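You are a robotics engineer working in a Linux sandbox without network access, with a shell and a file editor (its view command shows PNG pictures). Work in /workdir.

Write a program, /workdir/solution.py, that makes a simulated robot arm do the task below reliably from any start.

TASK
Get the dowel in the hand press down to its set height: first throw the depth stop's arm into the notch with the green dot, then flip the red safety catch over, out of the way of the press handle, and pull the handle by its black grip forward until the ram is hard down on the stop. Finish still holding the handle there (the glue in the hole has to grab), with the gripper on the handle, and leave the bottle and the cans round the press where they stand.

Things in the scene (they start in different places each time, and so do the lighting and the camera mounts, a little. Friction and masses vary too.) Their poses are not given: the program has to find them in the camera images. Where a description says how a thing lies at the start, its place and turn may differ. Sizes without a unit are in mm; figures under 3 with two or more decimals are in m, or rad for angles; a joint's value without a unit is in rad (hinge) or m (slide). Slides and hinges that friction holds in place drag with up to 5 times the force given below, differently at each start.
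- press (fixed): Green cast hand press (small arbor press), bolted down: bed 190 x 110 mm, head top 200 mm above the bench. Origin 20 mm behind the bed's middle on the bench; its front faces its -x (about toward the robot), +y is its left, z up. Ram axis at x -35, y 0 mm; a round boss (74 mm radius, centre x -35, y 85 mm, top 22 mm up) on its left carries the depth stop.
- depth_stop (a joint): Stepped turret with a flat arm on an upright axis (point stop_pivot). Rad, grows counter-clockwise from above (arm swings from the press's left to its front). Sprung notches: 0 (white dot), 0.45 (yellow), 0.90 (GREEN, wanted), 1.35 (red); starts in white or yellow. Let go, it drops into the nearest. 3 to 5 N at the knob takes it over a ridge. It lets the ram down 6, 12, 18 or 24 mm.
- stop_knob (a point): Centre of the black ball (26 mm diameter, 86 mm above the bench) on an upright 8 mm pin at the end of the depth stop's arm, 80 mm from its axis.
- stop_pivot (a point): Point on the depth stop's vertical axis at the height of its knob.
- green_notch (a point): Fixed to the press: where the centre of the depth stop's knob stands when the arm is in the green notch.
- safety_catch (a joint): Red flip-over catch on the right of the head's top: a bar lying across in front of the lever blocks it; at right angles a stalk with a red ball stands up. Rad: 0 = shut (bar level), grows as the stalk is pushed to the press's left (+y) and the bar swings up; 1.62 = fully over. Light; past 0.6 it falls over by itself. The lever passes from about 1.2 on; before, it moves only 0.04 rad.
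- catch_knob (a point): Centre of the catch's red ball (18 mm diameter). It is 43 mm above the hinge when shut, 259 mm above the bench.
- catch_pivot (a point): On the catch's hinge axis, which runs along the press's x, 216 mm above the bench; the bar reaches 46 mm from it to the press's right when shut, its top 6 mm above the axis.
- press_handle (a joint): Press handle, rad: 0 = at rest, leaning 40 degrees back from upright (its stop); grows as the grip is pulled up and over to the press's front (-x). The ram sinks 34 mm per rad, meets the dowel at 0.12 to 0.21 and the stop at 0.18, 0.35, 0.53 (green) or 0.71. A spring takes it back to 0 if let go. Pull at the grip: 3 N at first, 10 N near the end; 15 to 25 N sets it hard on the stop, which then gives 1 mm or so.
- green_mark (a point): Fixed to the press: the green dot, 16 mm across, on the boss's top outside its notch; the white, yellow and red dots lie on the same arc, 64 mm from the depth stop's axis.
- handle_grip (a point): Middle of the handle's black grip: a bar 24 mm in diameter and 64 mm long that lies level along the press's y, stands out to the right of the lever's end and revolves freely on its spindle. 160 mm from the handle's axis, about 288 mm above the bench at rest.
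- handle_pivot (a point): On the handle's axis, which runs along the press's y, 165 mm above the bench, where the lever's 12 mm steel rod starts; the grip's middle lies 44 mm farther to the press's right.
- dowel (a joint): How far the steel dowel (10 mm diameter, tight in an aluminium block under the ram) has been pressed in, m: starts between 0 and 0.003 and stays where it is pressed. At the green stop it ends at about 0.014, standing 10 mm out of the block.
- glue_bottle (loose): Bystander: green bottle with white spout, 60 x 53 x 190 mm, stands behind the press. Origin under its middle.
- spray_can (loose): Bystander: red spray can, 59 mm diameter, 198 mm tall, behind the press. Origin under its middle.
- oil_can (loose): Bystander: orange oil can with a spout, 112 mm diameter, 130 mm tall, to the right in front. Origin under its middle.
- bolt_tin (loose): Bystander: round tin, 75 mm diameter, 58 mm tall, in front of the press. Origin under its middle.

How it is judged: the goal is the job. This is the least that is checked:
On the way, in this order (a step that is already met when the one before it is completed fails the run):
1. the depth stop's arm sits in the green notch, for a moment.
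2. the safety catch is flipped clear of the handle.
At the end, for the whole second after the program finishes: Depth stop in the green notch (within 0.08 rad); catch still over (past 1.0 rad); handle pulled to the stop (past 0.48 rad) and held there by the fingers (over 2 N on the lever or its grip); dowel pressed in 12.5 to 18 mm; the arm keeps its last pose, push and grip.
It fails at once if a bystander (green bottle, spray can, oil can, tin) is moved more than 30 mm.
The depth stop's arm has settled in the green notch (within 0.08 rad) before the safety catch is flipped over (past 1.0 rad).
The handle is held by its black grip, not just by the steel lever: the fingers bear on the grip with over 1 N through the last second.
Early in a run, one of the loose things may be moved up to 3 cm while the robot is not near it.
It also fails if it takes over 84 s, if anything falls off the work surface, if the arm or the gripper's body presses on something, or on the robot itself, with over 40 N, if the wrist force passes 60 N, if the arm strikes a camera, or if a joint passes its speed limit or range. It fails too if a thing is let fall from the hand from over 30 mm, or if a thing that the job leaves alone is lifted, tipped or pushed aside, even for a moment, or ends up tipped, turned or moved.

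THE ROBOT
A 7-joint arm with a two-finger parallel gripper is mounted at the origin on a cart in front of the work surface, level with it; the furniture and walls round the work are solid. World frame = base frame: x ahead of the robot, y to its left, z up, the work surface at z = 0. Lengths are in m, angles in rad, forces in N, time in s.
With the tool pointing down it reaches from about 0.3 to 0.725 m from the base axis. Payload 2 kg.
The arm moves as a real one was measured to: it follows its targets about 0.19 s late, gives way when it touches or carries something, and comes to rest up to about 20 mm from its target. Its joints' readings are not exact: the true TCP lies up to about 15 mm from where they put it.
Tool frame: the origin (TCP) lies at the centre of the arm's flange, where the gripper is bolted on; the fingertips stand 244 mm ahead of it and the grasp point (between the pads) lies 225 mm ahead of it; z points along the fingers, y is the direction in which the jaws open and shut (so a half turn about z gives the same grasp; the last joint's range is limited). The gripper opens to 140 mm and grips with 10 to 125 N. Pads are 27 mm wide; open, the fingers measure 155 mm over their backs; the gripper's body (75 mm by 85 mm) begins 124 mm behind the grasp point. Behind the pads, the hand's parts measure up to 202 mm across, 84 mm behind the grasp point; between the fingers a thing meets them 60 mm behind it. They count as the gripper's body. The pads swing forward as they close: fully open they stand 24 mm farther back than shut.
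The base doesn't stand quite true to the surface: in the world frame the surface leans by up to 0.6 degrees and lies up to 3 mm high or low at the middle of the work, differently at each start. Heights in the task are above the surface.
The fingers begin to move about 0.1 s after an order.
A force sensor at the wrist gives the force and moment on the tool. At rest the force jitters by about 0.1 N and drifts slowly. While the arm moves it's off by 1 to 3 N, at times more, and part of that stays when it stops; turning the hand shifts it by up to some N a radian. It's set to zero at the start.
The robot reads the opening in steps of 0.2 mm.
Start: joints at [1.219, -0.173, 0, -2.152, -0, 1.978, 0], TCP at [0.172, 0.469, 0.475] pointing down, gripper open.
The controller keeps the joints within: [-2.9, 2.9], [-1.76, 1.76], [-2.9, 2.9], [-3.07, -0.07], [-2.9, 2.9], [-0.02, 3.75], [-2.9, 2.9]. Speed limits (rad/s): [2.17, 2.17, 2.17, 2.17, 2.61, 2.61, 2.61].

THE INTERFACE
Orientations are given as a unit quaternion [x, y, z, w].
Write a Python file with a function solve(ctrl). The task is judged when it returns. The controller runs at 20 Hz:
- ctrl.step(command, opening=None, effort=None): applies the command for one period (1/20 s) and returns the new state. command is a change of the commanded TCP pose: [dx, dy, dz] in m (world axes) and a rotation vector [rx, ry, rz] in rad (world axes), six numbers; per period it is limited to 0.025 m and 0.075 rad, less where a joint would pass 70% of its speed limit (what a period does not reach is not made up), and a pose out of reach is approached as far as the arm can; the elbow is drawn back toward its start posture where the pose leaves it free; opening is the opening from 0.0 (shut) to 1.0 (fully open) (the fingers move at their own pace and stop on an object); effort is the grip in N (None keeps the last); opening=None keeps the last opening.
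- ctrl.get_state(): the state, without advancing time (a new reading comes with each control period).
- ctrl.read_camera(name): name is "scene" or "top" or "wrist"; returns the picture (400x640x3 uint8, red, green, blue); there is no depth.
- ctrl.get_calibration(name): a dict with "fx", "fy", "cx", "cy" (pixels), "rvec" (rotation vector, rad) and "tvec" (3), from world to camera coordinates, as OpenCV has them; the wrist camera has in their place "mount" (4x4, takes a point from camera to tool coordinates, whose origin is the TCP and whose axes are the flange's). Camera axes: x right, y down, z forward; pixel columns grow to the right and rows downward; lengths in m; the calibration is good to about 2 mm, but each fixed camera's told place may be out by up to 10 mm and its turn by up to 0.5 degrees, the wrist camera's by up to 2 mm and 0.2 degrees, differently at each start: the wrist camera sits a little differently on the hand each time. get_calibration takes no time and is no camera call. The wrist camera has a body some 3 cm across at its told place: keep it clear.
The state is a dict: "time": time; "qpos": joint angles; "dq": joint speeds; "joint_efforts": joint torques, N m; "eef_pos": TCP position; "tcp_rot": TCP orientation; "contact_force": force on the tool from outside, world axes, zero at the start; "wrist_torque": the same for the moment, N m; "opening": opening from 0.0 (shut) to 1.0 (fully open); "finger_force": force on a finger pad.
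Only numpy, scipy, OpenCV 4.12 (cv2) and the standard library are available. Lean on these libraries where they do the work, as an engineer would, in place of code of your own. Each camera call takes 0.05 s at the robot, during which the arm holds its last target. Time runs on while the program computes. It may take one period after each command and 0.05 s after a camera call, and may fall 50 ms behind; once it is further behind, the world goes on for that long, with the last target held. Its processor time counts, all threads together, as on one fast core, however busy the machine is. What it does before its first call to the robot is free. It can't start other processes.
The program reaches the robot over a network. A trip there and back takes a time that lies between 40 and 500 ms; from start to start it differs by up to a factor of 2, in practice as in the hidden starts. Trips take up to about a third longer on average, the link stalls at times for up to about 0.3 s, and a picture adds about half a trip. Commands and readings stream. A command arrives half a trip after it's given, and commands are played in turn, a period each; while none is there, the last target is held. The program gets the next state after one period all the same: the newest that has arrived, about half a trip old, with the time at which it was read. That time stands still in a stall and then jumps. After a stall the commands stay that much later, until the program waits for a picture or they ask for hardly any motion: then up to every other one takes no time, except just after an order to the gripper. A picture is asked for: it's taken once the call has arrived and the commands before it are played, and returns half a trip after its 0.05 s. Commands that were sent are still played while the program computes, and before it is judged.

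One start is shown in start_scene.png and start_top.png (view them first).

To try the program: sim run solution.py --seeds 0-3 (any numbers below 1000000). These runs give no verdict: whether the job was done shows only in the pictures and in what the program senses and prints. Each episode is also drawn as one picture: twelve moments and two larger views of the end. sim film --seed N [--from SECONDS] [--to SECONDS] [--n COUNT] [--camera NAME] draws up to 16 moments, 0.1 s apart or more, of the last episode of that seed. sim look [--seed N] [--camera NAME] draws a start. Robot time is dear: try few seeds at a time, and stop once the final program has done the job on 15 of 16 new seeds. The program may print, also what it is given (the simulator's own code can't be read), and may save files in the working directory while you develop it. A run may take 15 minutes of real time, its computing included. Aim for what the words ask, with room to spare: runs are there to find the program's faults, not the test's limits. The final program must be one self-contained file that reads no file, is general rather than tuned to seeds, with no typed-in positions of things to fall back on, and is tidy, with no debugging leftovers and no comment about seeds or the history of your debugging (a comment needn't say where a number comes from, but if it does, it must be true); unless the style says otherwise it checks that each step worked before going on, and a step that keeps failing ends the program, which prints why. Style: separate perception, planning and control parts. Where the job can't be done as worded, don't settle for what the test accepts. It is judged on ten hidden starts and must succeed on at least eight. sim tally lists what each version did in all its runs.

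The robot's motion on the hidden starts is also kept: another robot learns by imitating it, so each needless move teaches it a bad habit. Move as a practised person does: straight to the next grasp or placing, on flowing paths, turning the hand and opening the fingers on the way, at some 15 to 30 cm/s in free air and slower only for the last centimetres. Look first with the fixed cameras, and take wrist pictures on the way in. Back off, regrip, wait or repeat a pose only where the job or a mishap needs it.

View /workdir/start_scene.png

View /workdir/start_top.png

```bash
cd /workdir; ls -la; sim --help; sim run --help; sim look --help; sim film --help; nproc; python3 -c "import cv2,scipy,numpy;print(cv2.__version__,scipy.__version__,numpy.__version__)"; pip list 2>/dev/null
```

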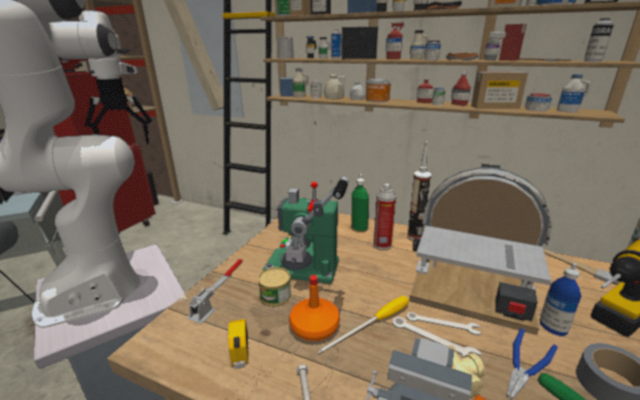

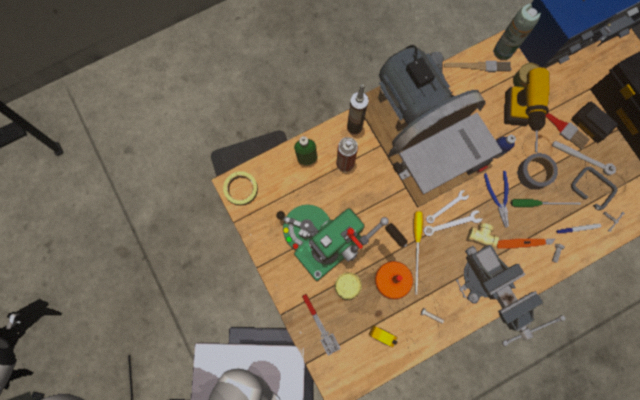

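```text
total 780
drwxr-xr-x  3 agent agent   4096 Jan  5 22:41 .
drwxr-xr-x 23 root  root    4096 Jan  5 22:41 ..
drwxr-xr-x  2 agent agent   4096 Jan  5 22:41 pics
-rw-r--r--  1 agent agent 369143 Jan  1  1970 start_scene.png
-rw-r--r--  1 agent agent 412225 Jan  1  1970 start_top.png
usage: sim [-h] {run,look,film,tally} ...

positional arguments:
  {run,look,film,tally}

options:
  -h, --help            show this help message and exit
usage: sim run [-h] [--seeds SEEDS] [--film] program

positional arguments:
  program

options:
  -h, --help     show this help message and exit
  --seeds SEEDS
  --film
usage: sim look [-h] [--seed SEED] [--camera CAMERA]

options:
  -h, --help       show this help message and exit
  --seed SEED
  --camera CAMERA
usage: sim film [-h] [--seed SEED] [--from START] [--to STOP] [--n N]
                [--camera CAMERA]

options:
  -h, --help       show this help message and exit
  --seed SEED
  --from START
  --to STOP
  --n N
  --camera CAMERA
4
4.12.0 1.16.1 2.3.5
```

```bash
cd /workdir; mkdir -p data; cat > probe.py <<'E'
import numpy as np, cv2, pickle, time, os
def solve(ctrl):
    d={'st':ctrl.get_state()}
    for n in ('scene','top','wrist'):
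        d[n]=ctrl.read_camera(n); d[n+'_c']=ctrl.get_calibration(n)
        print(n,d[n+'_c'],ctrl.get_state()['time'])
    print(d['st'])
    k='data/p_%d.pkl'%int(abs(d['top_c']['tvec'][0])*1e7)
    print(k)
    pickle.dump(d,open(k,'wb'))
E
time sim run probe.py --seeds 0-3; ls data pics; sim tally
```

```text
seed 0: ran (1.87 s)
  peaks (forces smoothed over 0.04 s; joint_speed as a share of its limit): {'wrist_N': 0.03, 'joint_speed': 0.0}
  printed:
    scene {'fx': 343.9831312797325, 'fy': 343.9831312797325, 'cx': 323.7900221246521, 'cy': 203.3063435636257, 'rvec': array([ 1.89185072, -0.68039392,  0.39291637]), 'tvec': array([-0.54372674,  0.24579597,  0.87930167])} 0.15
    top {'fx': 491.65849218769273, 'fy': 491.65849218769273, 'cx': 322.22698582378575, 'cy': 202.11992673145699, 'rvec': array([ 2.10547289, -2.12229361,  0.20867605]), 'tvec': array([-0.19184906,  0.57529558,  1.38642013])} 0.3417
    wrist {'fx': 299.13816602369275, 'fy': 299.13816602369275, 'cx': 320.46765743013555, 'cy': 200.90686993816703, 'mount': array([[-5.70632261e-04,  9.68339301e-01,  2.49637083e-01,
            -8.36751263e-02],
           [-9.99999256e-01, -2.83362755e-04, -1.18668485e-03,
            -4.09047085e-04],
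           [-1.07837572e-03, -2.49637575e-01,  9.68338742e-01,
             2.04400921e-02],
           [ 0.00000000e+00,  0.00000000e+00,  0.00000000e+00,
             1.00000000e+00]])} 0.5333
    {'time': 0.0, 'qpos': array([ 1.21899254e+00, -1.70583424e-01,  1.47712134e-05, -2.15259170e+00,
           -2.93625430e-07,  1.97839330e+00,  1.45804785e-05]), 'dq': array([-0.00366845, -0.00185677, -0.00294724, -0.00036932,  0.00156005,
            0.00572094,  0.00054457]), 'joint_efforts': array([ -0.07221434, -26.39624635,  -0.24444618,  24.16544448,
             0.64405201,   2.61871913,  -0.02743448]), 'eef_pos': array([0.17237056, 0.46960199, 0.47326497]), 'tcp_rot': array([ 0.81993512,  0.57245361, -0.00148122,  0.00103587]), 'contact_force': array([0., 0., 0.]), 'wrist_torque': array([-0.00152784, -0.00098826, -0.00229811]), 'finger_force': 0.0, 'opening': 0.9999428571428571}
    data/p_1918490.pkl
seed 1: ran (2.13 s)
  peaks (forces smoothed over 0.04 s; joint_speed as a share of its limit): {'wrist_N': 0.04, 'joint_speed': 0.0}
  printed:
    scene {'fx': 343.9831312797325, 'fy': 343.9831312797325, 'cx': 323.7900221246521, 'cy': 203.3063435636257, 'rvec': array([ 1.91027339, -0.66721605,  0.41557881]), 'tvec': array([-0.56162896,  0.24084515,  0.8488872 ])} 0.2083
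    top {'fx': 491.65849218769273, 'fy': 491.65849218769273, 'cx': 322.22698582378575, 'cy': 202.11992673145699, 'rvec': array([ 2.11463382, -2.15464868,  0.18373333]), 'tvec': array([-0.19793301,  0.53759839,  1.39307225])} 0.4833
    wrist {'fx': 299.13816602369275, 'fy': 299.13816602369275, 'cx': 320.46765743013555, 'cy': 200.90686993816703, 'mount': array([[-5.70632261e-04,  9.68339301e-01,  2.49637083e-01,
            -8.36752078e-02],
           [-9.99999256e-01, -2.83362755e-04, -1.18668485e-03,
            -4.08231342e-04],
           [-1.07837572e-03, -2.49637575e-01,  9.68338742e-01,
             2.04411769e-02],
           [ 0.00000000e+00,  0.00000000e+00,  0.00000000e+00,
             1.00000000e+00]])} 0.7583
    {'time': 0.0, 'qpos': array([ 1.21900162e+00, -1.70547643e-01,  1.89688301e-06, -2.15258844e+00,
            2.27609854e-06,  1.97842275e+00, -3.91391092e-06]), 'dq': array([-0.00323082, -0.00029816,  0.00354602,  0.0027809 ,  0.00213618,
            0.00315245,  0.00153127]), 'joint_efforts': array([ -0.22306003, -26.13269416,  -0.40948897,  24.24013322,
             0.6602055 ,   2.64795628,  -0.02709478]), 'eef_pos': array([0.17237542, 0.46960957, 0.47325119]), 'tcp_rot': array([ 0.81993115,  0.57245929, -0.00148379,  0.00103487]), 'contact_force': array([0., 0., 0.]), 'wrist_torque': array([ 0.0022678 , -0.00518863,  0.00153511]), 'finger_force': 0.0, 'opening': 0.9999428571428571}
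    data/p_1979330.pkl
seed 2: ran (1.92 s)
  peaks (forces smoothed over 0.04 s; joint_speed as a share of its limit): {'wrist_N': 0.03, 'joint_speed': 0.0}
  printed:
    scene {'fx': 343.9831312797325, 'fy': 343.9831312797325, 'cx': 323.7900221246521, 'cy': 203.3063435636257, 'rvec': array([ 1.91134593, -0.65562554,  0.4216645 ]), 'tvec': array([-0.55244012,  0.219162  ,  0.87828528])} 0.1583
    top {'fx': 491.65849218769273, 'fy': 491.65849218769273, 'cx': 322.22698582378575, 'cy': 202.11992673145699, 'rvec': array([ 2.0771614 , -2.14297373,  0.19700004]), 'tvec': array([-0.18917587,  0.56503627,  1.41356676])} 0.3667
    wrist {'fx': 299.13816602369275, 'fy': 299.13816602369275, 'cx': 320.46765743013555, 'cy': 200.90686993816703, 'mount': array([[-5.70632261e-04,  9.68339301e-01,  2.49637083e-01,
            -8.36761701e-02],
           [-9.99999256e-01, -2.83362755e-04, -1.18668485e-03,
            -4.07020051e-04],
           [-1.07837572e-03, -2.49637575e-01,  9.68338742e-01,
             2.04425515e-02],
           [ 0.00000000e+00,  0.00000000e+00,  0.00000000e+00,
             1.00000000e+00]])} 0.575
    {'time': 0.0, 'qpos': array([ 1.21901422e+00, -1.70580827e-01,  8.08166205e-06, -2.15259546e+00,
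           -7.75829135e-06,  1.97842383e+00,  2.40331648e-06]), 'dq': array([ 0.00215718,  0.00109631,  0.00205382, -0.00270469,  0.00203913,
            0.0004709 ,  0.0002519 ]), 'joint_efforts': array([ -0.03517861, -26.44966096,  -0.22367779,  24.15375859,
             0.65078514,   2.61540586,  -0.05104631]), 'eef_pos': array([0.17236508, 0.46960714, 0.47326457]), 'tcp_rot': array([ 0.81992648,  0.57246602, -0.00146967,  0.00103129]), 'contact_force': array([0., 0., 0.]), 'wrist_torque': array([ 0.00057114,  0.00297967, -0.00162284]), 'finger_force': 0.0, 'opening': 0.9999428571428571}
    data/p_1891758.pkl
seed 3: ran (2.07 s)
  peaks (forces smoothed over 0.04 s; joint_speed as a share of its limit): {'wrist_N': 0.04, 'joint_speed': 0.0}
  printed:
    scene {'fx': 343.9831312797325, 'fy': 343.9831312797325, 'cx': 323.7900221246521, 'cy': 203.3063435636257, 'rvec': array([ 1.92050365, -0.60390093,  0.43719483]), 'tvec': array([-0.54550053,  0.21164862,  0.87021536])} 0.1917
    top {'fx': 491.65849218769273, 'fy': 491.65849218769273, 'cx': 322.22698582378575, 'cy': 202.11992673145699, 'rvec': array([ 2.10411185, -2.13093641,  0.20083948]), 'tvec': array([-0.20408328,  0.55349608,  1.40534627])} 0.45
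    wrist {'fx': 299.13816602369275, 'fy': 299.13816602369275, 'cx': 320.46765743013555, 'cy': 200.90686993816703, 'mount': array([[-5.70632261e-04,  9.68339301e-01,  2.49637083e-01,
            -8.36757148e-02],
           [-9.99999256e-01, -2.83362755e-04, -1.18668485e-03,
            -4.08451236e-04],
           [-1.07837572e-03, -2.49637575e-01,  9.68338742e-01,
             2.04407414e-02],
           [ 0.00000000e+00,  0.00000000e+00,  0.00000000e+00,
             1.00000000e+00]])} 0.7083
    {'time': 0.0, 'qpos': array([ 1.21900536e+00, -1.70577618e-01, -1.58813365e-06, -2.15259313e+00,
            1.50113261e-05,  1.97841182e+00,  5.10999323e-06]), 'dq': array([ 4.08724364e-04,  2.46317281e-03, -5.38793623e-04, -1.60751951e-03,
           -1.06059855e-04, -1.88437087e-03,  9.37196956e-05]), 'joint_efforts': array([ 2.20808303e-01, -2.64117336e+01,  5.95243824e-02,  2.41394561e+01,
            6.59752105e-01,  2.62994983e+00, -2.40623573e-02]), 'eef_pos': array([0.17237244, 0.46960401, 0.47326302]), 'tcp_rot': array([ 0.81993511,  0.57245365, -0.00148141,  0.00102573]), 'contact_force': array([0., 0., 0.]), 'wrist_torque': array([-0.00150932, -0.00209823, -0.00320856]), 'finger_force': 0.0, 'opening': 0.9999428571428571}
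    data/p_2040832.pkl
4 run
data:
p_1891758.pkl
p_1918490.pkl
p_1979330.pkl
p_2040832.pkl

pics:
version 1, probe.py: 4 runs, on seeds 0-3; peak wrist force 0 N, highest fall 0 mm, largest shift of a thing to be left alone 1 mm
The program as it stands hasn't run.

real	0m9.926s
user	0m0.018s
sys	0m0.023s
```

```bash
cd /workdir; cat > v1.py <<'E'
import pickle,glob,cv2,numpy as np
rows=[]
for k in ['1918490','1979330','1891758','2040832']:
    d=pickle.load(open(f'data/p_{k}.pkl','rb'))
    a=cv2.resize(d['top'][160:320,250:450],None,fx=4,fy=4,interpolation=cv2.INTER_CUBIC)
    b=cv2.resize(d['scene'][150:310,220:420],None,fx=4,fy=4,interpolation=cv2.INTER_CUBIC)
    rows.append(np.hstack([a,b]))
    for n in('top','scene'):
        R=cv2.Rodrigues(d[n+'_c']['rvec'])[0];print(n,-R.T@d[n+'_c']['tvec'])
cv2.imwrite('a.png',np.vstack(rows[:2])[...,::-1]);cv2.imwrite('b.png',np.vstack(rows[2:])[...,::-1]);cv2.imwrite('c.png',d['wrist'][...,::-1])
E
python3 v1.py; sim look --seed 5 --camera top
```

View /workdir/a.png

View /workdir/b.png

View /workdir/c.png

```text
top [ 0.28564516 -0.20115015  1.47237132]
scene [ 0.00843782 -0.90202149  0.56170445]
top [ 0.2923316  -0.20133494  1.4638464 ]
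scene [ 0.03091015 -0.87902292  0.56604436]
top [ 0.26736786 -0.22194416  1.49414849]
scene [ 0.00139946 -0.89987549  0.56109646]
top [ 0.27002161 -0.21603153  1.48439373]
scene [ 0.00762431 -0.88501339  0.56243569]
picture: /workdir/pics/look_1.png
```

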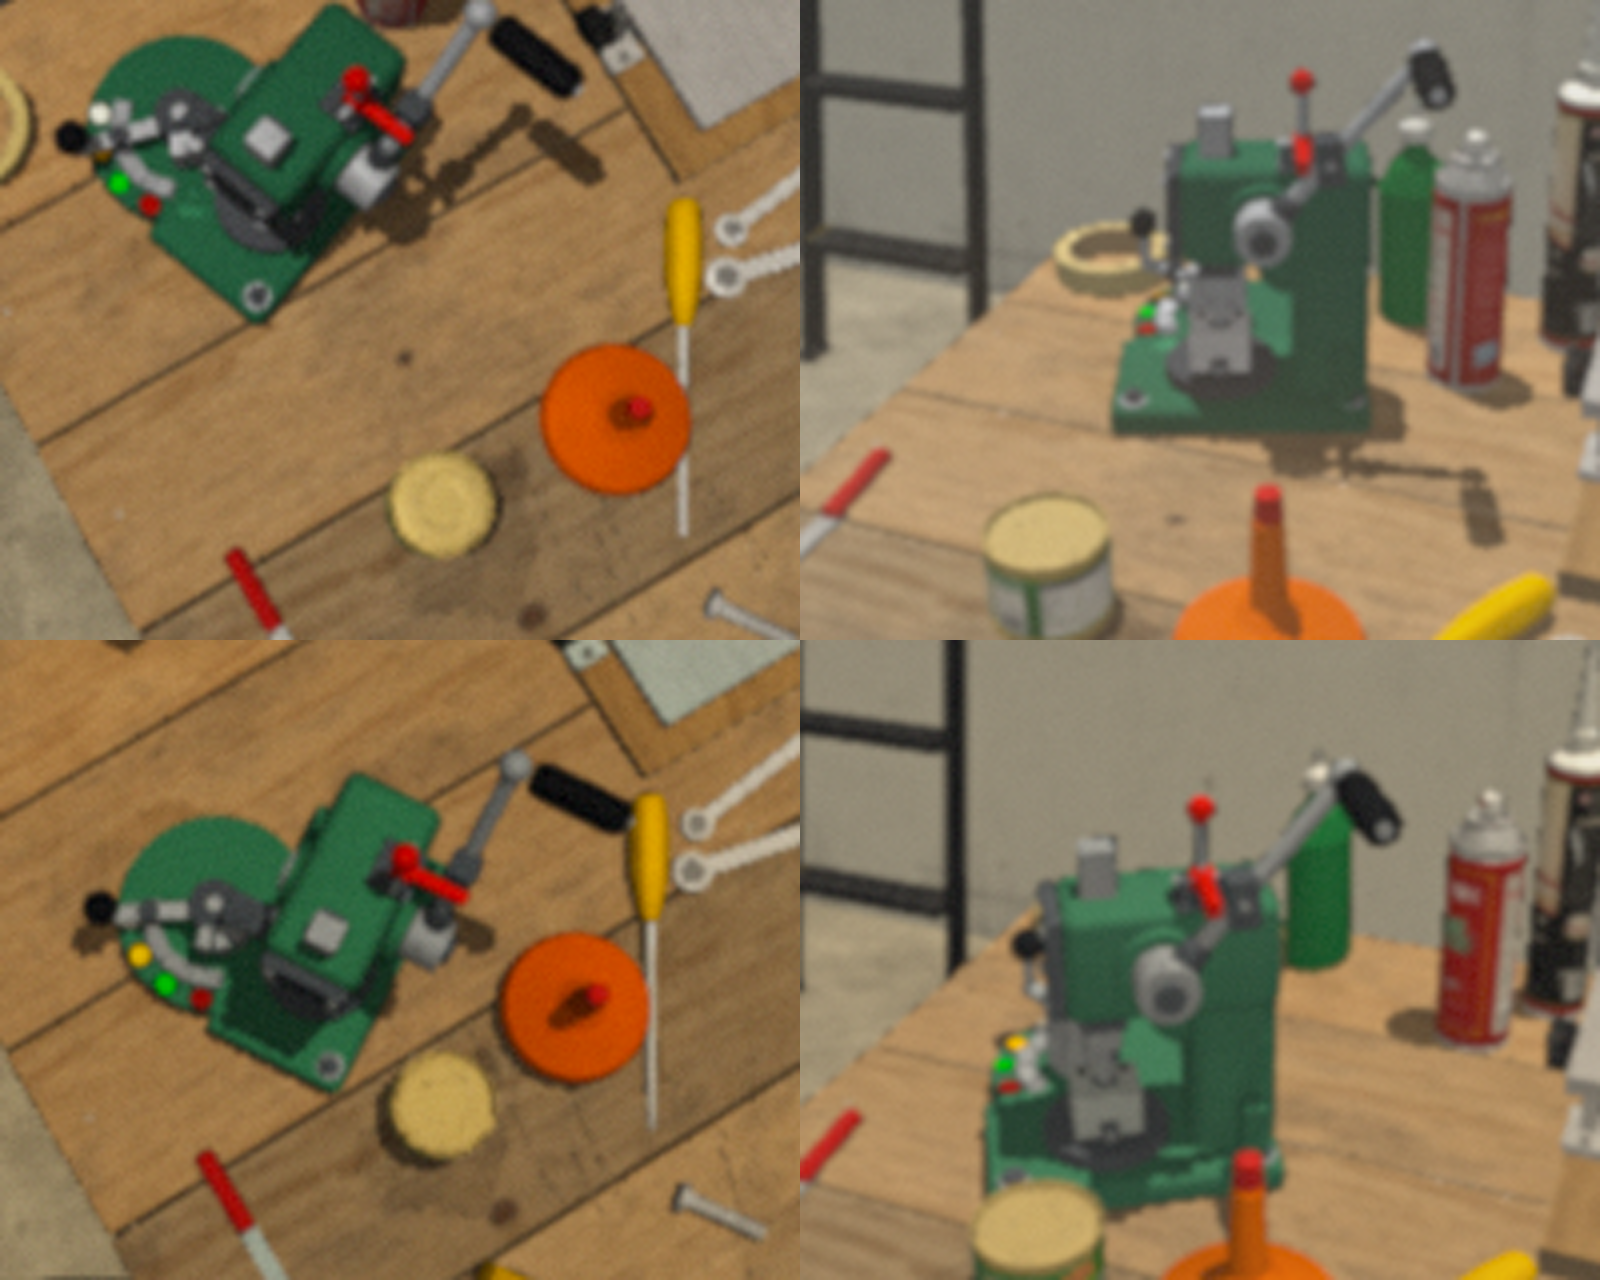

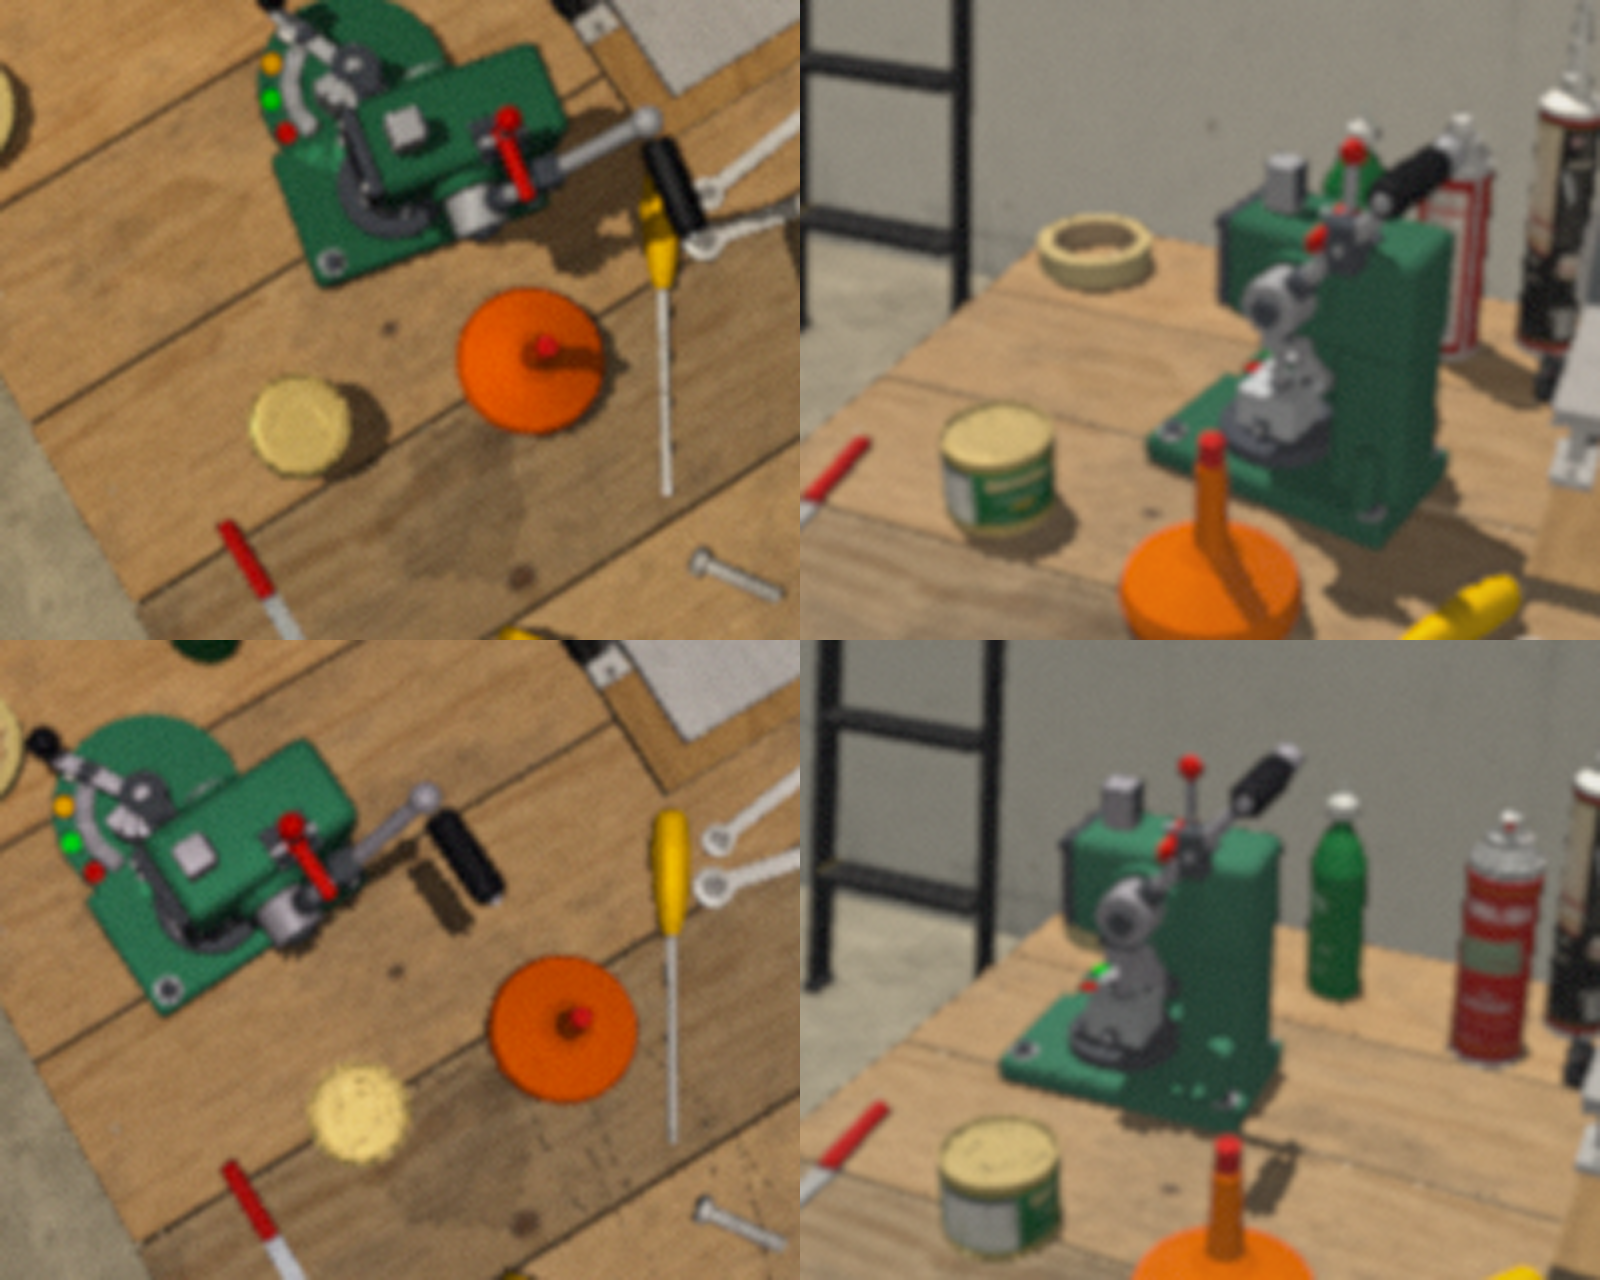

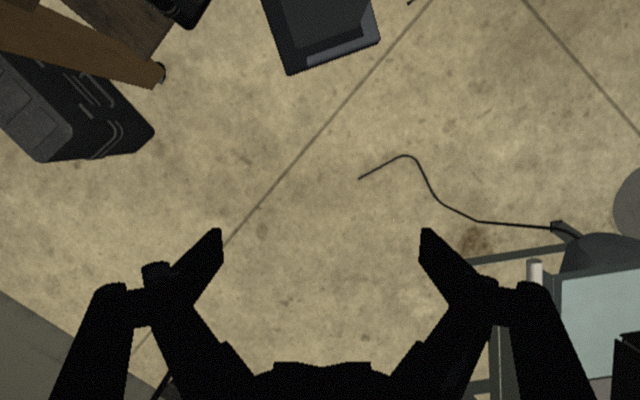

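```bash
cd /workdir; cat > v2.py <<'E'
import pickle,glob,cv2,numpy as np
np.set_printoptions(precision=3,suppress=True)
P={'1918490':dict(g=(119,183),r=(150,205),w=(100,113),k=(71,137),c=(356,80),h=(535,57),e=(479,12),p=(178,112),ram=(267,138)),
'1979330':dict(g=(165,345),r=(201,359),y=(140,316),k=(100,268),c=(405,219),h=(580,159),e=(516,126),p=(213,263),ram=(324,292)),
'1891758':dict(g=(271,100),r=(287,133),y=(272,63),c=(508,119),h=(674,185),e=(647,120),p=(354,66),ram=(405,126)),
'2040832':dict(g=(71,204),r=(94,233),y=(64,166),k=(42,102),c=(292,186),h=(466,217),e=(426,157),p=(143,152),ram=(194,214))}
Z=dict(g=.022,r=.022,y=.022,w=.022,k=.086,c=.259,h=.288,e=.288,p=.07,ram=.235)
for k,f in P.items():
    d=pickle.load(open(f'data/p_{k}.pkl','rb'));c=d['top_c']
    R=cv2.Rodrigues(c['rvec'])[0];o=-R.T@c['tvec'];W={}
    for n,(u,v) in f.items():
        u=(u+.5)/4-.5+250;v=(v+.5)/4-.5+160
        r=R.T@[(u-c['cx'])/c['fx'],(v-c['cy'])/c['fy'],1];W[n]=o+r*(Z[n]-o[2])/r[2]
    y=W['e']-W['h'];yaw=np.arctan2(y[1],y[0])-np.pi/2
    Q=cv2.Rodrigues(np.array([0,0,yaw]))[0]
    org=W['ram']-Q@[-.035,0,.235]
    print(k,org,yaw,{n:(Q.T@(w-org))[:2] for n,w in W.items()})
E
python3 v2.py
```

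```text
1918490 [ 0.585 -0.205  0.   ] -0.7113846524864456 {'g': array([-0.1  ,  0.096]), 'r': array([-0.097,  0.067]), 'w': array([-0.069,  0.142]), 'k': array([-0.103,  0.132]), 'c': array([ 0.026, -0.022]), 'h': array([ 0.104, -0.102]), 'e': array([ 0.104, -0.057]), 'p': array([-0.036,  0.088]), 'ram': array([-0.035, -0.   ])}
1979330 [ 0.454 -0.244  0.   ] -0.5062568302004302 {'g': array([-0.102,  0.092]), 'r': array([-0.099,  0.064]), 'y': array([-0.092,  0.118]), 'k': array([-0.079,  0.152]), 'c': array([ 0.026, -0.024]), 'h': array([ 0.104, -0.101]), 'e': array([ 0.104, -0.058]), 'p': array([-0.037,  0.085]), 'ram': array([-0.035,  0.   ])}
1891758 [ 0.56  -0.318  0.   ] -1.2481076154403072 {'g': array([-0.099,  0.097]), 'r': array([-0.097,  0.068]), 'y': array([-0.088,  0.124]), 'c': array([ 0.026, -0.023]), 'h': array([ 0.102, -0.104]), 'e': array([ 0.102, -0.06 ]), 'p': array([-0.035,  0.089]), 'ram': array([-0.035, -0.   ])}
2040832 [ 0.506 -0.179  0.   ] -1.0140504450142773 {'g': array([-0.099,  0.094]), 'r': array([-0.096,  0.066]), 'y': array([-0.089,  0.122]), 'k': array([-0.078,  0.156]), 'c': array([ 0.026, -0.022]), 'h': array([ 0.103, -0.101]), 'e': array([ 0.103, -0.057]), 'p': array([-0.034,  0.088]), 'ram': array([-0.035,  0.   ])}
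```

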